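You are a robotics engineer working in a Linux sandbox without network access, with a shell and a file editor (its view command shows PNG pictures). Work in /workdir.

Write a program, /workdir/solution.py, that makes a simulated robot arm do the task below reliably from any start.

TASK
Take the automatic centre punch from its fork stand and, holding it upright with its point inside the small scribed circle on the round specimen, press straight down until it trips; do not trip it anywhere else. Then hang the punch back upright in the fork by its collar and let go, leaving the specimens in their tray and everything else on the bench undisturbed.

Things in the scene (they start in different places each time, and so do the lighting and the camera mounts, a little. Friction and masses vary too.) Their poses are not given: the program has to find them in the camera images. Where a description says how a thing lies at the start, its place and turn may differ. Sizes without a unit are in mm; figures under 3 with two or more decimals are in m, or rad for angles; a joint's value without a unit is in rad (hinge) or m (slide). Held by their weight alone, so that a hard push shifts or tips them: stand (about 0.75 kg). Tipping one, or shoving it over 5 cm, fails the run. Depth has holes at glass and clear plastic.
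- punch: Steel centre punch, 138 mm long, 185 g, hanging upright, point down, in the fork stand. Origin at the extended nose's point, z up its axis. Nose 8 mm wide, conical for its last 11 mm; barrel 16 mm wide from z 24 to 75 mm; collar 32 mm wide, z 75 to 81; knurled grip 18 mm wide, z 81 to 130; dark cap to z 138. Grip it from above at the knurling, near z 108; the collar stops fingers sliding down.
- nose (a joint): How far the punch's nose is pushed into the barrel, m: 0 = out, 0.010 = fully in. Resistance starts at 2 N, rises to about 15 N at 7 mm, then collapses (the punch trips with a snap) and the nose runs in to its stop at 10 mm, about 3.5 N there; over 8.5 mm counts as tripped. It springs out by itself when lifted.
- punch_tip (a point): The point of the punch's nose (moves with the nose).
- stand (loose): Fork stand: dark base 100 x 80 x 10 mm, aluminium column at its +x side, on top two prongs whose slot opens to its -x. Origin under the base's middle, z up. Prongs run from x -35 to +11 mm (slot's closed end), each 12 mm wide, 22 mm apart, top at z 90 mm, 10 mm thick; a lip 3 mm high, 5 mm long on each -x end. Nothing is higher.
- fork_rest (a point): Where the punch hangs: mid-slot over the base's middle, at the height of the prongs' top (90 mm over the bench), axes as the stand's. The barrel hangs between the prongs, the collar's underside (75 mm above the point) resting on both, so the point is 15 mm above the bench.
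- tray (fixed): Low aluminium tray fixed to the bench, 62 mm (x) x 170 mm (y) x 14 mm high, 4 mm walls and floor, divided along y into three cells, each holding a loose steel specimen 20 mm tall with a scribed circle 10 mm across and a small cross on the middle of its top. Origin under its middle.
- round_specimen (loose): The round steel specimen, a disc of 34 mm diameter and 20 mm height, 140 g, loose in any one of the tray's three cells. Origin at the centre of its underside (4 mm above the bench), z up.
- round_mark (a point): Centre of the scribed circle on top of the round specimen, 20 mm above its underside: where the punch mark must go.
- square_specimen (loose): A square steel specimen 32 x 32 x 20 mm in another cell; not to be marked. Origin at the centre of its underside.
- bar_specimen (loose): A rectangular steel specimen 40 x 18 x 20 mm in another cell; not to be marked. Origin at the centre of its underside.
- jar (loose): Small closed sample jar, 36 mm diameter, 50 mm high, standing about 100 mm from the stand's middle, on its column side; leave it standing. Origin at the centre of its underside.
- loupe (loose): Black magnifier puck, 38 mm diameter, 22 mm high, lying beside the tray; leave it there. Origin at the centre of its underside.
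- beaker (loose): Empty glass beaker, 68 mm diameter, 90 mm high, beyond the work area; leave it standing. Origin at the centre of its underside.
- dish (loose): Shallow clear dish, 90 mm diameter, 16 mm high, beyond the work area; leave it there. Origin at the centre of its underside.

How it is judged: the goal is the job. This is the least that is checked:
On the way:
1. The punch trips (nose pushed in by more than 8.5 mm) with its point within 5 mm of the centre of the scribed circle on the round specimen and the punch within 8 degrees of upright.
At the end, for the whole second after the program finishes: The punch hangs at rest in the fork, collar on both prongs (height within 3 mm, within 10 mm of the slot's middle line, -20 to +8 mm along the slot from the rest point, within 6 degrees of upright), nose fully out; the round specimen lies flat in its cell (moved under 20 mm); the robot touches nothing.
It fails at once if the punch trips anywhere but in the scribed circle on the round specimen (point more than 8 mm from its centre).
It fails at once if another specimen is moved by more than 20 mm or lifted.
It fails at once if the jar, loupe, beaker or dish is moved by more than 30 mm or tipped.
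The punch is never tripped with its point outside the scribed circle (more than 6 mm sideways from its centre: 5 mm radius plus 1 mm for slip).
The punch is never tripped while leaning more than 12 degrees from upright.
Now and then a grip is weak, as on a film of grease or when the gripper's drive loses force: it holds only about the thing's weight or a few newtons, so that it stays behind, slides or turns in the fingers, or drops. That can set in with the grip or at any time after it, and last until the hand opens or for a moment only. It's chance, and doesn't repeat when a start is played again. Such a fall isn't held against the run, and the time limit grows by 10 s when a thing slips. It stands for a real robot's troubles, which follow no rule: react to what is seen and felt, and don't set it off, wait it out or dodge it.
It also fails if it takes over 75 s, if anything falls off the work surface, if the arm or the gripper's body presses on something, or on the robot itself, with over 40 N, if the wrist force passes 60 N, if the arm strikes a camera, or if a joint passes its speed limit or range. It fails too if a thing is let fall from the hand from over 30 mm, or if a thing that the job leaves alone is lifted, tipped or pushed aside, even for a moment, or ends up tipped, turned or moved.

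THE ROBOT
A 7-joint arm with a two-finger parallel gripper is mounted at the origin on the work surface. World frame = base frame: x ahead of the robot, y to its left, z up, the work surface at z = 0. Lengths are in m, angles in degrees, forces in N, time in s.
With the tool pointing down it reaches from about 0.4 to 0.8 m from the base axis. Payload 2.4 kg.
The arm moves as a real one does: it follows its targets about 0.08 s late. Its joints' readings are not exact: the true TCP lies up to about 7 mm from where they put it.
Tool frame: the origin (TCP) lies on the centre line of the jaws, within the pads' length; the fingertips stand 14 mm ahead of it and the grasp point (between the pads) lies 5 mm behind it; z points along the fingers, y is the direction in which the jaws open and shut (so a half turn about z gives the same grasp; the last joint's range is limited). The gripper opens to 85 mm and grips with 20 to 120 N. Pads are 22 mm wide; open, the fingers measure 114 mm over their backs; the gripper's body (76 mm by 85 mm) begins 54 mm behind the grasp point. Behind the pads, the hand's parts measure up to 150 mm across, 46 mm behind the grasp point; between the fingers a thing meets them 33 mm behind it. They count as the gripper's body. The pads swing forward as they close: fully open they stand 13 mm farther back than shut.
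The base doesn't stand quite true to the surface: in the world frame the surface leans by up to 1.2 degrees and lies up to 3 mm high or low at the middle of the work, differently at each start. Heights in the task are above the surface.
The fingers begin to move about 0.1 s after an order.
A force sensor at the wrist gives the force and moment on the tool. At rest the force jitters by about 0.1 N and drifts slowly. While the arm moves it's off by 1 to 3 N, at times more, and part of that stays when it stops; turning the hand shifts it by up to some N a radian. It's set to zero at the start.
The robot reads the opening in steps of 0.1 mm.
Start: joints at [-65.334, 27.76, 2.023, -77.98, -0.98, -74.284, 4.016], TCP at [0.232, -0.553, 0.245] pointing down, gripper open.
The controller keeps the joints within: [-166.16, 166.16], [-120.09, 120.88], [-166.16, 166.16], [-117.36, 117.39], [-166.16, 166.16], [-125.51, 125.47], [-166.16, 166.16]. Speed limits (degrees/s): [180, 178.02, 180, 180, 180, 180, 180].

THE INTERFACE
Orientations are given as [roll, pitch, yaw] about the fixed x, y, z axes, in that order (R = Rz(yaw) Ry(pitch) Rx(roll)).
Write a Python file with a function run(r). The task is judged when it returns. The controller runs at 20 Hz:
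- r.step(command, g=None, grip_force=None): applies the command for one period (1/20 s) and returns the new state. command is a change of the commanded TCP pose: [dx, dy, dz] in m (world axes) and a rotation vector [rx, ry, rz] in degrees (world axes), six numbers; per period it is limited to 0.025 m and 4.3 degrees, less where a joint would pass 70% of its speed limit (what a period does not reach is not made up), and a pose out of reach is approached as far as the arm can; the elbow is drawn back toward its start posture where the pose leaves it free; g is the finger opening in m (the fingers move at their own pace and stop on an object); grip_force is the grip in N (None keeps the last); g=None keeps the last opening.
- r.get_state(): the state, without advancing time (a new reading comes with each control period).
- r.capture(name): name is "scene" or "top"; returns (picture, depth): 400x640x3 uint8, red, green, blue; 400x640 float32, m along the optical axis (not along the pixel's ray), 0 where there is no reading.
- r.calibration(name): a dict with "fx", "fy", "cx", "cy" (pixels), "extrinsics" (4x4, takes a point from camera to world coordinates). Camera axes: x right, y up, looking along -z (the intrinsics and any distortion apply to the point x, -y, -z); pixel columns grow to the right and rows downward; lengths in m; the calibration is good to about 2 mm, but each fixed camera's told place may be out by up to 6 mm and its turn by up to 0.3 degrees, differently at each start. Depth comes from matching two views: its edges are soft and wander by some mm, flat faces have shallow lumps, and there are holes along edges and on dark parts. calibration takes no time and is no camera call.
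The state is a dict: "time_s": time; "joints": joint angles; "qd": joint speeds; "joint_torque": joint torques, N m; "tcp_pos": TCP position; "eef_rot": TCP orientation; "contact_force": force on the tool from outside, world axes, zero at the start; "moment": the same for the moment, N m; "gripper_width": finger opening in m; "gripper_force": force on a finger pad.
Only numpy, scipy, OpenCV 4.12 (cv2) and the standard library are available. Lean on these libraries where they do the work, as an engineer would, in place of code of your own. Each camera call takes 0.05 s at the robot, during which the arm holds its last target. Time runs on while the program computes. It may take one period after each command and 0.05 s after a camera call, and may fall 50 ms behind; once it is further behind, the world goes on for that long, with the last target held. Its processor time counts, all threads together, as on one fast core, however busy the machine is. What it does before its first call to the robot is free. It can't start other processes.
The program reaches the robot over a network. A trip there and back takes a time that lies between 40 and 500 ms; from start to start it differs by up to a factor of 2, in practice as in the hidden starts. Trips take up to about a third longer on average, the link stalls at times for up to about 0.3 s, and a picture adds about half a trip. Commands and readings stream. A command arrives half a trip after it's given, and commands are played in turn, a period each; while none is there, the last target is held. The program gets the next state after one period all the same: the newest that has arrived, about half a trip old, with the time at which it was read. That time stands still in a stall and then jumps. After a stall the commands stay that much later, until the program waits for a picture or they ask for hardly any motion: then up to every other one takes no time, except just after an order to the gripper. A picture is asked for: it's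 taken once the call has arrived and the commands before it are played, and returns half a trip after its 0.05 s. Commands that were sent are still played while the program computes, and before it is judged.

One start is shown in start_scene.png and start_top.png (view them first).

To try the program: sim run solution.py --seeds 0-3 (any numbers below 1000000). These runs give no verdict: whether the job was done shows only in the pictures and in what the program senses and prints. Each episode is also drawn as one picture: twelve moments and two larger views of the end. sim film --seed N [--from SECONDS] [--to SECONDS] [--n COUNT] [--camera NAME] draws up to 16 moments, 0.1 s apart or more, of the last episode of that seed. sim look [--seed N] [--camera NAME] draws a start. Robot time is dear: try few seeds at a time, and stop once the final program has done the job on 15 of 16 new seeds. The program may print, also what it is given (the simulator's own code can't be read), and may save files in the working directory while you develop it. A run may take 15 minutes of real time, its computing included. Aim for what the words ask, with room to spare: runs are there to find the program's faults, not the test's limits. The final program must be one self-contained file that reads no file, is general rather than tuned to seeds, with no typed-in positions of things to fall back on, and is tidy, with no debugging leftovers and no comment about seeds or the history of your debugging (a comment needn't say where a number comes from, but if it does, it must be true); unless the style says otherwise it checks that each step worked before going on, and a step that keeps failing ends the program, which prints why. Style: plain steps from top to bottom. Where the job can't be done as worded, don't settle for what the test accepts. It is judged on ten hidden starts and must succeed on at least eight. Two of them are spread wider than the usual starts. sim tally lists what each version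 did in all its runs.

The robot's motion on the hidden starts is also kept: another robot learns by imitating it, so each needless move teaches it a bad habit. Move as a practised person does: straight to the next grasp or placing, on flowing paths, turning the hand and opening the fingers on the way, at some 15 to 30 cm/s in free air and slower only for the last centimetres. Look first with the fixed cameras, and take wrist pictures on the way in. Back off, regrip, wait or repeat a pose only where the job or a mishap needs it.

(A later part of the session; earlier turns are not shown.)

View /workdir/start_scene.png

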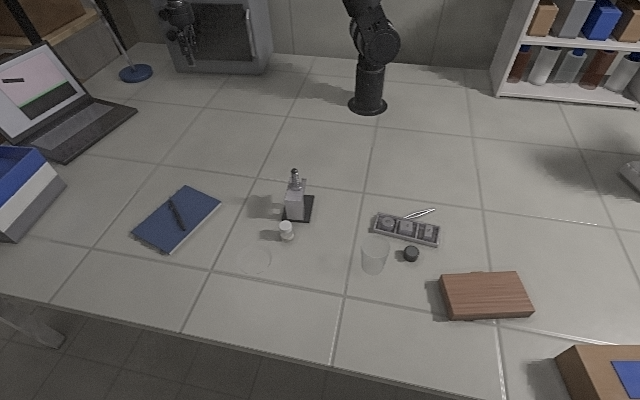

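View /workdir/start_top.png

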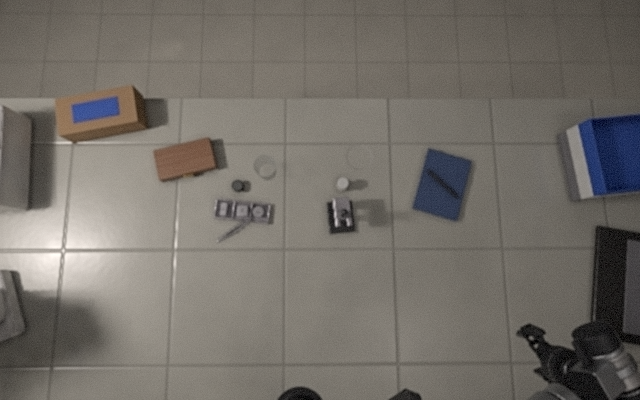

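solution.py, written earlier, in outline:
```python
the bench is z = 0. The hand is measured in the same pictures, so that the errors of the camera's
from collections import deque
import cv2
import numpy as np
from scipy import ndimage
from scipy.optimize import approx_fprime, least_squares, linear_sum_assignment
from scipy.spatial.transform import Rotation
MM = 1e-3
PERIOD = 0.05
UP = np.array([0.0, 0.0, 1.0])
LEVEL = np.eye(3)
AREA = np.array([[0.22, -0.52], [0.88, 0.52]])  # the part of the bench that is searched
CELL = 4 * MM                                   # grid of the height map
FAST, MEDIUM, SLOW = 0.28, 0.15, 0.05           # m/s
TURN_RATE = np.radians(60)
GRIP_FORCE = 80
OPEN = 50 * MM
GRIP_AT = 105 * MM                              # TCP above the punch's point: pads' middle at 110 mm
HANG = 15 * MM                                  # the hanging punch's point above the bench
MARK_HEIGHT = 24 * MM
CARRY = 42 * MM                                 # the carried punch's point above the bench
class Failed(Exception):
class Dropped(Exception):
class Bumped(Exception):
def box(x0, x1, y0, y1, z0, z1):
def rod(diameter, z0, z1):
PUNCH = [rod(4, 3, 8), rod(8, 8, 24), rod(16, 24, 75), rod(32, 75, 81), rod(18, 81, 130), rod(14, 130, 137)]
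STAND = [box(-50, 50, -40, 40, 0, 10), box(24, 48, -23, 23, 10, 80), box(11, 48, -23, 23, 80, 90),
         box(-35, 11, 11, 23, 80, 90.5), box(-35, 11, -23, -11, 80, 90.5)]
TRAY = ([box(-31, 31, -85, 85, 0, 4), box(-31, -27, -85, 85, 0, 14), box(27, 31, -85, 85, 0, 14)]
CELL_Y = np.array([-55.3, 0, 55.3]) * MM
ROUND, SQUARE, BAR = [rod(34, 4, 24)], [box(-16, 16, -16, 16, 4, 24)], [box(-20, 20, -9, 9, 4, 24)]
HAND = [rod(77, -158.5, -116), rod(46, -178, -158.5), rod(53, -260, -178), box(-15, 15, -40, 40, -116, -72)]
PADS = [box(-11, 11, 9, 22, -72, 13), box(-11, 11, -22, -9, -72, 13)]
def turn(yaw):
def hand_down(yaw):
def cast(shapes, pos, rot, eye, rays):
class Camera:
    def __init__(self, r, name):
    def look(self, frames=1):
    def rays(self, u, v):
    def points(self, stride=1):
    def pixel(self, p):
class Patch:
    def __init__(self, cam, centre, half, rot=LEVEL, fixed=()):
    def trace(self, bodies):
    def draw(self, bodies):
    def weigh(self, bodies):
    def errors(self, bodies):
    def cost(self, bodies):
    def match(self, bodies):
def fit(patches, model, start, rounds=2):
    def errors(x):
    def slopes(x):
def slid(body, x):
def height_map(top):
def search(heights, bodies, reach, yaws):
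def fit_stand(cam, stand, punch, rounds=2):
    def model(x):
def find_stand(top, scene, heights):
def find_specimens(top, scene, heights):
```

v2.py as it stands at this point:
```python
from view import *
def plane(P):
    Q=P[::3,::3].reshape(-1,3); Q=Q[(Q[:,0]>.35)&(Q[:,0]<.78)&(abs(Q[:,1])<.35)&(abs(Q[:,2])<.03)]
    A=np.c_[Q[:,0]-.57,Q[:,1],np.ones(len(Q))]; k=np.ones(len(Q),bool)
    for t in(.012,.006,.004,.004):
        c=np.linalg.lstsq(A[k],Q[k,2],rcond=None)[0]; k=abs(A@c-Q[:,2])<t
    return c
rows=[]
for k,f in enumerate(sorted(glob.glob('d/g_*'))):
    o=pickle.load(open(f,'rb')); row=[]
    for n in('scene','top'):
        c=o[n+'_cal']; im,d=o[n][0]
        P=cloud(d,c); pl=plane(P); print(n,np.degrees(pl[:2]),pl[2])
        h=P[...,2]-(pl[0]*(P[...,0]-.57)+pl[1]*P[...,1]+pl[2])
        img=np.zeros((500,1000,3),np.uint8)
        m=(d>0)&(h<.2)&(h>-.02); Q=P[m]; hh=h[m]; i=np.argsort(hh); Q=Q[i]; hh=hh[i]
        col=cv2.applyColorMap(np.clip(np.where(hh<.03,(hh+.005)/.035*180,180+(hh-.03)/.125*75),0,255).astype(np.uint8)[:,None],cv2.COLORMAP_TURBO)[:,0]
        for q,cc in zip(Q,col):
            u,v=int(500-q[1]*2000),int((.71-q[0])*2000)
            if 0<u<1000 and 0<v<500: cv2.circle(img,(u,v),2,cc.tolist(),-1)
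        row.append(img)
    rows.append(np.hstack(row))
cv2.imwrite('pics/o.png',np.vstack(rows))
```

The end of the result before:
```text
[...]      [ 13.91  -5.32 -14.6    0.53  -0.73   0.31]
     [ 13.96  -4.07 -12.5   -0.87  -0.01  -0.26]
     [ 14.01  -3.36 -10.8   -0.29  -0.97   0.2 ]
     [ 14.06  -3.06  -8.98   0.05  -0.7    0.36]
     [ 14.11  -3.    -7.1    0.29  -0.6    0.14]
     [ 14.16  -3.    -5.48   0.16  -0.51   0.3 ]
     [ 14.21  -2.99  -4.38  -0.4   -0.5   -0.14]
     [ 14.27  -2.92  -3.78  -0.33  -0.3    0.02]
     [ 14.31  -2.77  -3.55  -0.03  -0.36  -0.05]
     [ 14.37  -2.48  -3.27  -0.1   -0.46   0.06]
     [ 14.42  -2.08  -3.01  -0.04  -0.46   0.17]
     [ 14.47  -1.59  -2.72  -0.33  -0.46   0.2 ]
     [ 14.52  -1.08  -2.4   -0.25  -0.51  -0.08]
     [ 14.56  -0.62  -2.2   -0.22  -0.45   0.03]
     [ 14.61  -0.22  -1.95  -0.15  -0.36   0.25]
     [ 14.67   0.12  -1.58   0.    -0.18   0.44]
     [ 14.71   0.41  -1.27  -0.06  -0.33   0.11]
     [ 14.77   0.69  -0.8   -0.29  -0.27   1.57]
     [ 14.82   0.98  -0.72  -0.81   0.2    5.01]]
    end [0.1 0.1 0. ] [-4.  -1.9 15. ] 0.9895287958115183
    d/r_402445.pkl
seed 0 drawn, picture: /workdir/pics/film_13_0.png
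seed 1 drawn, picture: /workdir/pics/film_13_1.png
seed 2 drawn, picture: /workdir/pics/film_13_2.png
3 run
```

```bash
cd /workdir; cat > v5.py <<'E'
import pickle,sys,glob
from solution import *
from t4r import R
rows=[]
for f in sys.argv[1:]:
    o=pickle.load(open(f,'rb')); r=R(o); top=Camera(r,'top'); scene=Camera(r,'scene'); th=find_specimens(top,scene,height_map(top))
    mark=th[1][1]+.024*UP; u,v=scene.pixel(mark).round().astype(int); row=[]; Z=12
    sc=[c[1][0].astype(float) for c in o['caps'] if c[0]=='scene']
    for im in ((sc[0]+sc[1]+sc[2])/3,sc[3],(sc[4]+sc[5])/2):
        a=im[v-30:v+14,u-20:u+20,::-1]; a=np.clip((a-20)*1.9,0,255).astype(np.uint8); a=cv2.resize(a,None,fx=Z,fy=Z,interpolation=cv2.INTER_CUBIC)
        for rad in(.005,.017):
            t=np.linspace(0,6.283,24); q=(scene.pixel(mark+rad*np.c_[np.cos(t),np.sin(t),0*t])-[u-20,v-30]+.5)*Z
            for p in q: cv2.circle(a,tuple(p.astype(int).tolist()),1,(0,0,255),-1)
        row.append(a)
    rows.append(np.hstack(row))
cv2.imwrite('pics/o.png',np.vstack(rows))
E
sed -n '4,7p' t4.py > t4r.py; python3 v5.py d/r_*.pkl >/dev/null
```

View /workdir/pics/o.png

View /workdir/pics/film_13_2.png

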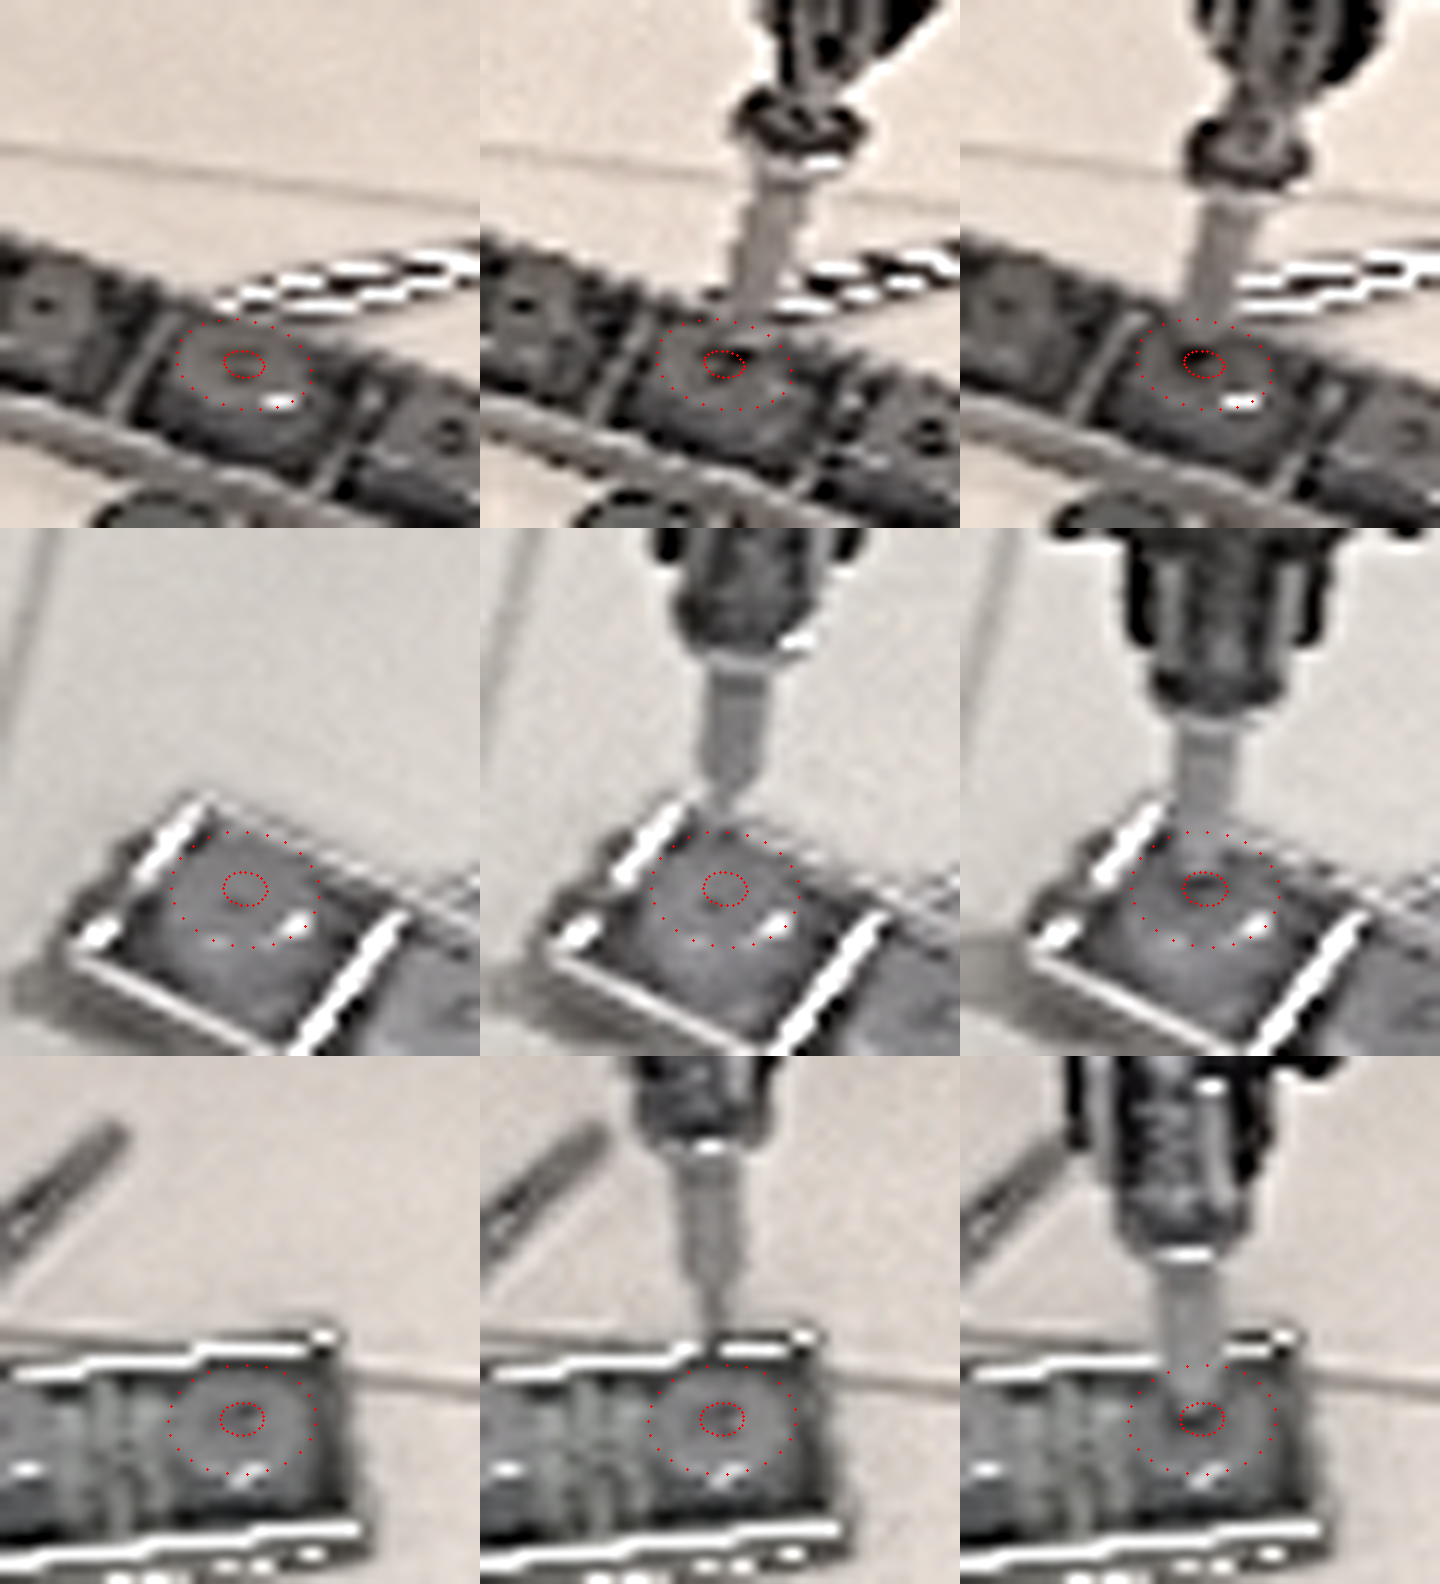

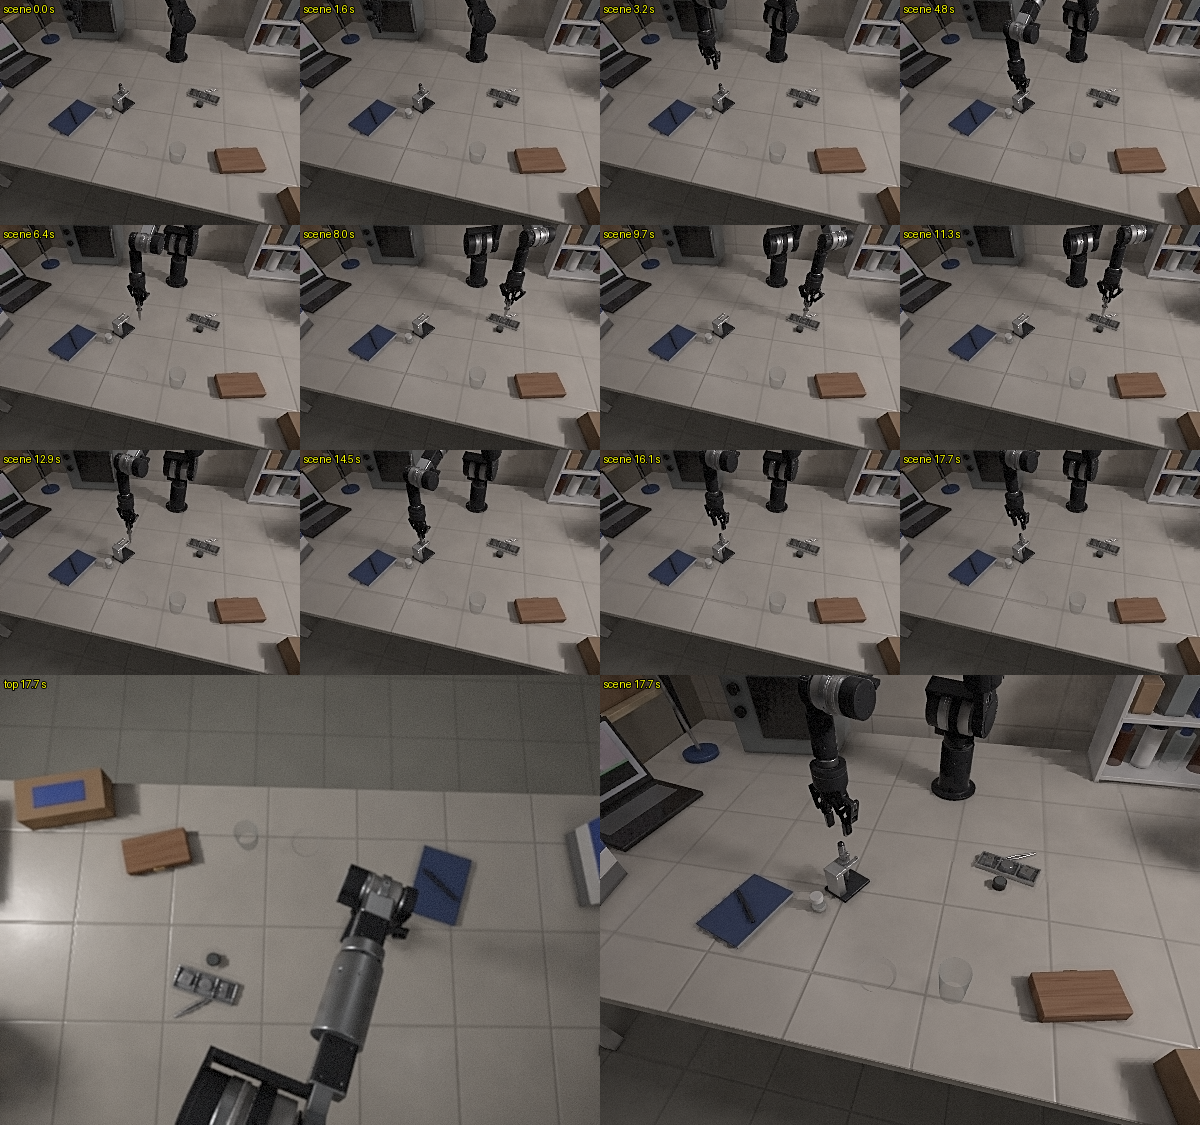

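```bash
cd /workdir; cat > tl.py <<'E'
import pickle,sys,numpy as np
np.set_printoptions(suppress=True,linewidth=200)
o=pickle.load(open(sys.argv[1],'rb')); a,b=map(float,sys.argv[2:4])
for c,g,s in o['steps'][::int(sys.argv[4]) if len(sys.argv)>4 else 1]:
    if a<s['time_s']<b: print('%.2f'%s['time_s'],g,(s['tcp_pos']*1e3).round(1),s['contact_force'].round(1),s['moment'].round(2),'%.1f %.0f'%(s['gripper_width']*1e3,s['gripper_force']))
E
python3 tl.py d/r_402445.pkl 4.6 8; python3 tl.py d/r_413265.pkl 5.6 11 3
```

```text
4.63 0.036000000000000004 [ 543.7 -217.4  134.4] [-0.   0.2  0.3] [-0.01 -0.01  0.01] 36.0 0
4.68 0.036000000000000004 [ 543.4 -217.1  127.4] [-0.2  0.   0.2] [-0.01  0.02 -0.02] 36.0 0
4.74 0.036000000000000004 [ 543.1 -217.2  121. ] [ 0.2  0.1 -0.3] [-0.02 -0.    0.03] 36.0 0
4.78 0.036000000000000004 [ 542.9 -217.2  117.8] [ 0.1  0.2 -0.6] [-0.02  0.01 -0.01] 36.0 0
4.83 0.0 [ 542.9 -217.2  115.4] [ 0.3  0.4 -0.4] [0.   0.01 0.01] 36.0 0
4.88 0.0 [ 543.1 -217.3  114.4] [ 0.4  0.  -0.1] [-0.03  0.02  0.  ] 36.0 0
4.93 0.0 [ 543.1 -217.3  114.3] [ 0.1  0.1 -0. ] [-0.02  0.01  0.01] 36.0 0
4.98 0.0 [ 543.  -217.2  114.3] [-0.   0.1 -0.3] [-0.02  0.02 -0.  ] 36.0 0
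5.04 0.0 [ 542.7 -217.1  114.3] [-0.2  0.2 -0.3] [-0.01  0.02  0.01] 35.5 0
5.08 0.0 [ 542.8 -217.1  114.5] [ 0.1  0.2 -0.3] [-0.01  0.02  0.  ] 30.1 0
5.13 0.0 [ 543.  -217.2  114.8] [-0.   0.  -0.1] [-0.02 -0.    0.  ] 22.7 0
5.19 0.0 [ 543.3 -217.4  115.2] [ 1.4 -0.8 -1.5] [-0.15 -0.16 -0.02] 16.2 78
5.23 0.0 [ 543.5 -217.4  115.2] [ 0.3 -0.  -1.5] [-0.03 -0.03  0.01] 16.2 78
5.28 0.0 [ 543.5 -217.4  115.2] [-1.   0.5  2.9] [0.08 0.21 0.  ] 16.2 78
5.33 0.0 [ 543.6 -217.4  115.2] [-0.8  0.4  1.8] [0.06 0.16 0.01] 16.2 78
5.38 0.0 [ 543.6 -217.4  115.2] [-0.9  0.5  2.6] [ 0.06  0.17 -0.01] 16.2 78
5.43 0.0 [ 543.7 -217.5  115.1] [ 0.3  0.1 -1.3] [-0.04 -0.06 -0.  ] 17.0 42
5.48 0.0 [ 543.7 -217.4  115. ] [-0.   0.2  1.7] [-0.01 -0.    0.01] 17.5 18
5.54 0.0 [ 543.7 -217.4  115. ] [-0.1  0.  -1.7] [-0.04 -0.02 -0.01] 17.5 16
5.59 0.0 [ 543.5 -217.3  115.4] [ 0.   0.4 -1.6] [-0.03 -0.04 -0.  ] 17.5 15
5.62 0.0 [ 543.1 -217.1  115.9] [ 0.2  0.1 -2. ] [-0.03 -0.03  0.01] 17.5 15
5.68 0.0 [ 542.3 -216.7  118.5] [ 0.8 -0.1 -2.3] [-0.04 -0.03 -0.  ] 17.5 15
5.72 0.0 [ 541.4 -216.3  121.8] [ 0.6 -0.2 -1.7] [-0.02 -0.02  0.  ] 17.5 14
5.78 0.0 [ 539.8 -215.5  127.7] [ 1.  -0.3 -0.6] [-0.08 -0.09 -0.02] 17.5 11
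5.84 0.0 [ 535.4 -213.3  132.7] [ 0.6 -0.2 -1.1] [-0.02 -0.05 -0.02] 15.5 79
5.88 0.0 [ 530.2 -210.8  135.1] [ 0.6 -0.9 -1.5] [-0.03  0.01 -0.  ] 15.5 79
5.93 0.0 [ 523.2 -207.5  136.8] [-0.2 -0.9 -2.5] [-0.02  0.01  0.02] 15.5 79
5.98 0.0 [ 516.2 -204.   138. ] [ 0.2  0.3 -2.2] [-0.01  0.03 -0.02] 15.5 79
6.03 0.0 [ 509.3 -200.5  139. ] [-0.6  0.6 -1.4] [-0.01  0.02  0.  ] 15.5 79
6.09 0.0 [ 501.6 -196.4  140.2] [-0.7 -0.4 -2. ] [-0.04  0.03  0.01] 15.5 79
6.13 0.0 [ 496.3 -193.   141. ] [-0.2 -0.6 -2.1] [-0.08  0.04 -0.  ] 15.5 79
6.18 0.0 [ 490.4 -187.7  141.9] [-0.4 -0.3 -2. ] [-0.11  0.05 -0.01] 15.5 79
6.23 0.0 [ 485.1 -180.6  142.6] [-0.4 -1.2 -2.1] [-0.13  0.05 -0.  ] 15.5 79
6.28 0.0 [ 480.5 -171.1  143.2] [-0.4 -1.3 -2.2] [-0.11  0.06 -0.  ] 15.5 79
6.33 0.0 [ 476.7 -159.6  143.6] [-0.2 -0.2 -2.3] [-0.07  0.05 -0.01] 15.5 79
6.39 0.0 [ 472.8 -144.2  143.9] [-0.3  0.  -3.2] [-0.05  0.03 -0.02] 15.5 79
6.43 0.0 [ 470.2 -132.7  144.2] [ 0.5  0.2 -2.5] [-0.    0.02 -0.01] 15.5 79
6.49 0.0 [ 466.5 -116.7  144.5] [ 0.5  0.4 -1.6] [-0.01  0.02 -0.02] 15.5 79
6.53 0.0 [ 464.4 -107.8  144.7] [ 1.  -0.4 -2.6] [0.01 0.01 0.  ] 15.5 79
6.58 0.0 [460.5 -92.3 145. ] [ 0.6 -0.4 -2.6] [-0.02  0.03  0.01] 15.5 79
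6.64 0.0 [456.8 -76.8 145.3] [-0.8 -0.5 -2.9] [-0.03  0.01  0.  ] 15.5 79
6.68 0.0 [454.2 -65.5 145.5] [-0.1  0.3 -3.1] [-0.02  0.02  0.01] 15.5 79
6.74 0.0 [450.5 -49.7 145.8] [ 1.1  0.2 -2.5] [-0.01  0.02 -0.  ] 15.5 79
6.79 0.0 [447.4 -36.  146. ] [ 0.9  0.8 -2.2] [-0.01  0.01 -0.02] 15.5 79
6.83 0.0 [444.8 -24.7 146.2] [ 0.9  0.1 -1.9] [-0.03  0.02 -0.  ] 15.5 79
6.88 0.0 [441.7 -11.2 146.5] [ 0.6 -0.2 -1.2] [-0.01  0.03  0.01] 15.5 79
6.93 0.0 [438.5   2.4 146.7] [ 0.4  0.2 -1.3] [-0.03  0.02  0.01] 15.5 79
6.98 0.0 [435.4  15.9 147. ] [ 0.6 -0.3 -1.6] [-0.01  0.   -0.  ] 15.5 79
7.04 0.0 [431.7  31.7 147.3] [ 0.1  0.9 -2.1] [-0.01  0.02  0.  ] 15.5 79
7.08 0.0 [429.1  43.1 147.5] [ 0.1  0.4 -1.7] [0.03 0.03 0.01] 15.5 79
7.14 0.0 [425.4  58.9 147.8] [ 1.7 -0.  -1.5] [-0.01  0.02 -0.01] 15.5 79
7.19 0.0 [422.3  72.6 148. ] [ 0.6  0.1 -2.1] [-0.01  0.02 -0.01] 15.5 79
7.23 0.0 [419.6  84.  148.2] [ 0.   0.1 -1.6] [-0.01  0.01  0.  ] 15.5 79
7.28 0.0 [416.9  95.5 148.4] [ 0.2 -0.8 -1. ] [ 0.01  0.03 -0.  ] 15.5 79
7.33 0.0 [413.2 111.3 148.6] [-0.4  0.4 -2.4] [-0.01 -0.01 -0.  ] 15.5 79
7.38 0.0 [409.9 124.7 148.7] [-0.4  0.3 -2.1] [-0.01  0.03 -0.  ] 15.5 79
7.43 0.0 [406.3 138.1 148.7] [-0.2 -0.6 -1.9] [-0.03  0.05 -0.  ] 15.5 79
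7.48 0.0 [403.  151.6 149.1] [ 0.4 -0.1 -2.2] [-0.03  0.02  0.01] 15.5 79
7.53 0.0 [400.  165.  149.5] [ 0.2  0.4 -1.8] [0.02 0.04 0.01] 15.5 79
7.58 0.0 [397.1 177.6 149.9] [ 0.3  0.6 -1.2] [ 0.06  0.04 -0.01] 15.5 79
7.64 0.0 [394.3 190.1 150.2] [ 0.1  1.2 -1.7] [ 0.13  0.06 -0.01] 15.5 79
7.68 0.0 [392.8 197.  150.3] [-0.1  1.1 -1.8] [0.14 0.07 0.  ] 15.5 79
7.99 0.0 [391.6 204.9 149.6] [-0.1  0.2 -2.1] [-0.02  0.03 -0.  ] 15.5 79
5.74 0.0 [ 591.8 -225.4  122.1] [-1.6 -1.1  0.2] [-0.04  0.04  0.  ] 22.7 0
5.89 0.0 [ 592.2 -225.7  122.4] [-2.4 -0.7  2.6] [0.08 0.2  0.02] 16.1 78
6.04 0.0 [ 592.3 -225.7  122.3] [-1.6 -1.4  1.4] [-0.11  0.04  0.03] 17.0 40
6.19 0.0 [ 592.4 -225.7  122.2] [-2.2 -1.   2.3] [0.   0.14 0.04] 17.3 26
6.34 0.0 [ 591.8 -225.3  123.1] [-1.8 -0.9 -2.8] [-0.02  0.05  0.01] 17.3 26
6.49 0.0 [ 588.1 -226.4  134.2] [-1.4 -0.6 -2.4] [-0.02 -0.04  0.02] 17.3 26
6.64 0.0 [ 570.9 -230.7  144. ] [-1.4 -1.1 -1.5] [-0.04  0.05  0.03] 17.3 26
6.79 0.0 [ 548.2 -236.7  147. ] [-2.  -1.6 -2.1] [-0.06  0.06  0.01] 17.3 26
6.95 0.0 [ 527.8 -233.4  149.6] [-2.5 -2.6 -1.5] [-0.2   0.09  0.01] 17.3 26
7.09 0.0 [ 517.  -206.4  150.6] [-2.8 -1.2 -1.4] [-0.08  0.14  0.02] 17.3 26
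7.22 0.0 [ 516.6 -171.6  151.5] [-2.4 -0.5 -2. ] [0.   0.13 0.03] 17.3 26
7.39 0.0 [ 529.2 -129.1  152.1] [-2.5 -0.5 -0.7] [-0.05  0.09  0.01] 17.3 26
7.54 0.0 [544.1 -90.2 152.7] [-1.6 -0.5 -2.2] [-0.05  0.06  0.03] 17.3 26
7.70 0.0 [559.3 -49.5 153.2] [-2.  -0.6 -2.5] [-0.05  0.06  0.03] 17.3 26
7.85 0.0 [573.7 -11.  153.7] [-1.3 -0.8 -1.6] [-0.05  0.05  0.03] 17.3 26
7.99 0.0 [586.1  22.2 154. ] [-2.3 -0.3 -2.1] [0.08 0.02 0.01] 17.3 26
8.48 0.0 [592.6  38.2 153.2] [-1.9 -0.9 -1.8] [-0.04  0.06  0.03] 17.3 26
8.62 0.0 [592.6  38.6 152.9] [-1.8 -1.1 -1.9] [-0.03  0.07  0.02] 17.3 26
8.78 0.0 [592.9  38.6 151.5] [-1.2 -0.9 -1.6] [-0.04  0.02  0.02] 17.3 26
8.93 0.0 [591.4  38.9 145.7] [-2.5 -0.9 -1.7] [-0.05  0.08  0.01] 17.3 26
9.08 0.0 [589.7  39.  138.6] [-2.3 -1.2 -1.9] [-0.06  0.08  0.01] 17.3 26
9.23 0.0 [589.9  39.1 135.3] [-1.9 -0.9 -2. ] [-0.04  0.06  0.02] 17.3 26
9.38 0.0 [590.1  39.1 133.5] [-2.  -0.7  0.9] [0.01 0.12 0.02] 17.3 26
9.53 0.0 [590.4  39.2 131.7] [-1.7 -0.7  2.7] [0.04 0.09 0.01] 17.3 27
9.69 0.0 [590.   39.2 129.3] [-1.8 -0.9  2.6] [0.01 0.09 0.02] 17.3 27
9.82 0.0 [590.   39.2 127.3] [-1.7 -0.8  2.6] [0.01 0.08 0.01] 17.3 27
9.98 0.0 [589.9  39.2 125.3] [-2.2 -0.7  5.1] [0.05 0.13 0.  ] 16.2 78
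10.13 0.0 [589.9  39.2 124.6] [-1.7 -0.7  6.4] [0.05 0.08 0.02] 16.2 78
10.28 0.0 [589.7  39.1 124.4] [-1.2 -0.6  6.8] [ 0.07 -0.09  0.02] 16.2 78
10.43 0.0 [589.5  39.1 124.3] [-0.8 -0.7  7.1] [ 0.08 -0.21  0.01] 16.2 78
10.58 0.0 [589.6  39.1 124.3] [-1.  -0.6  7. ] [ 0.07 -0.17  0.01] 16.2 78
```

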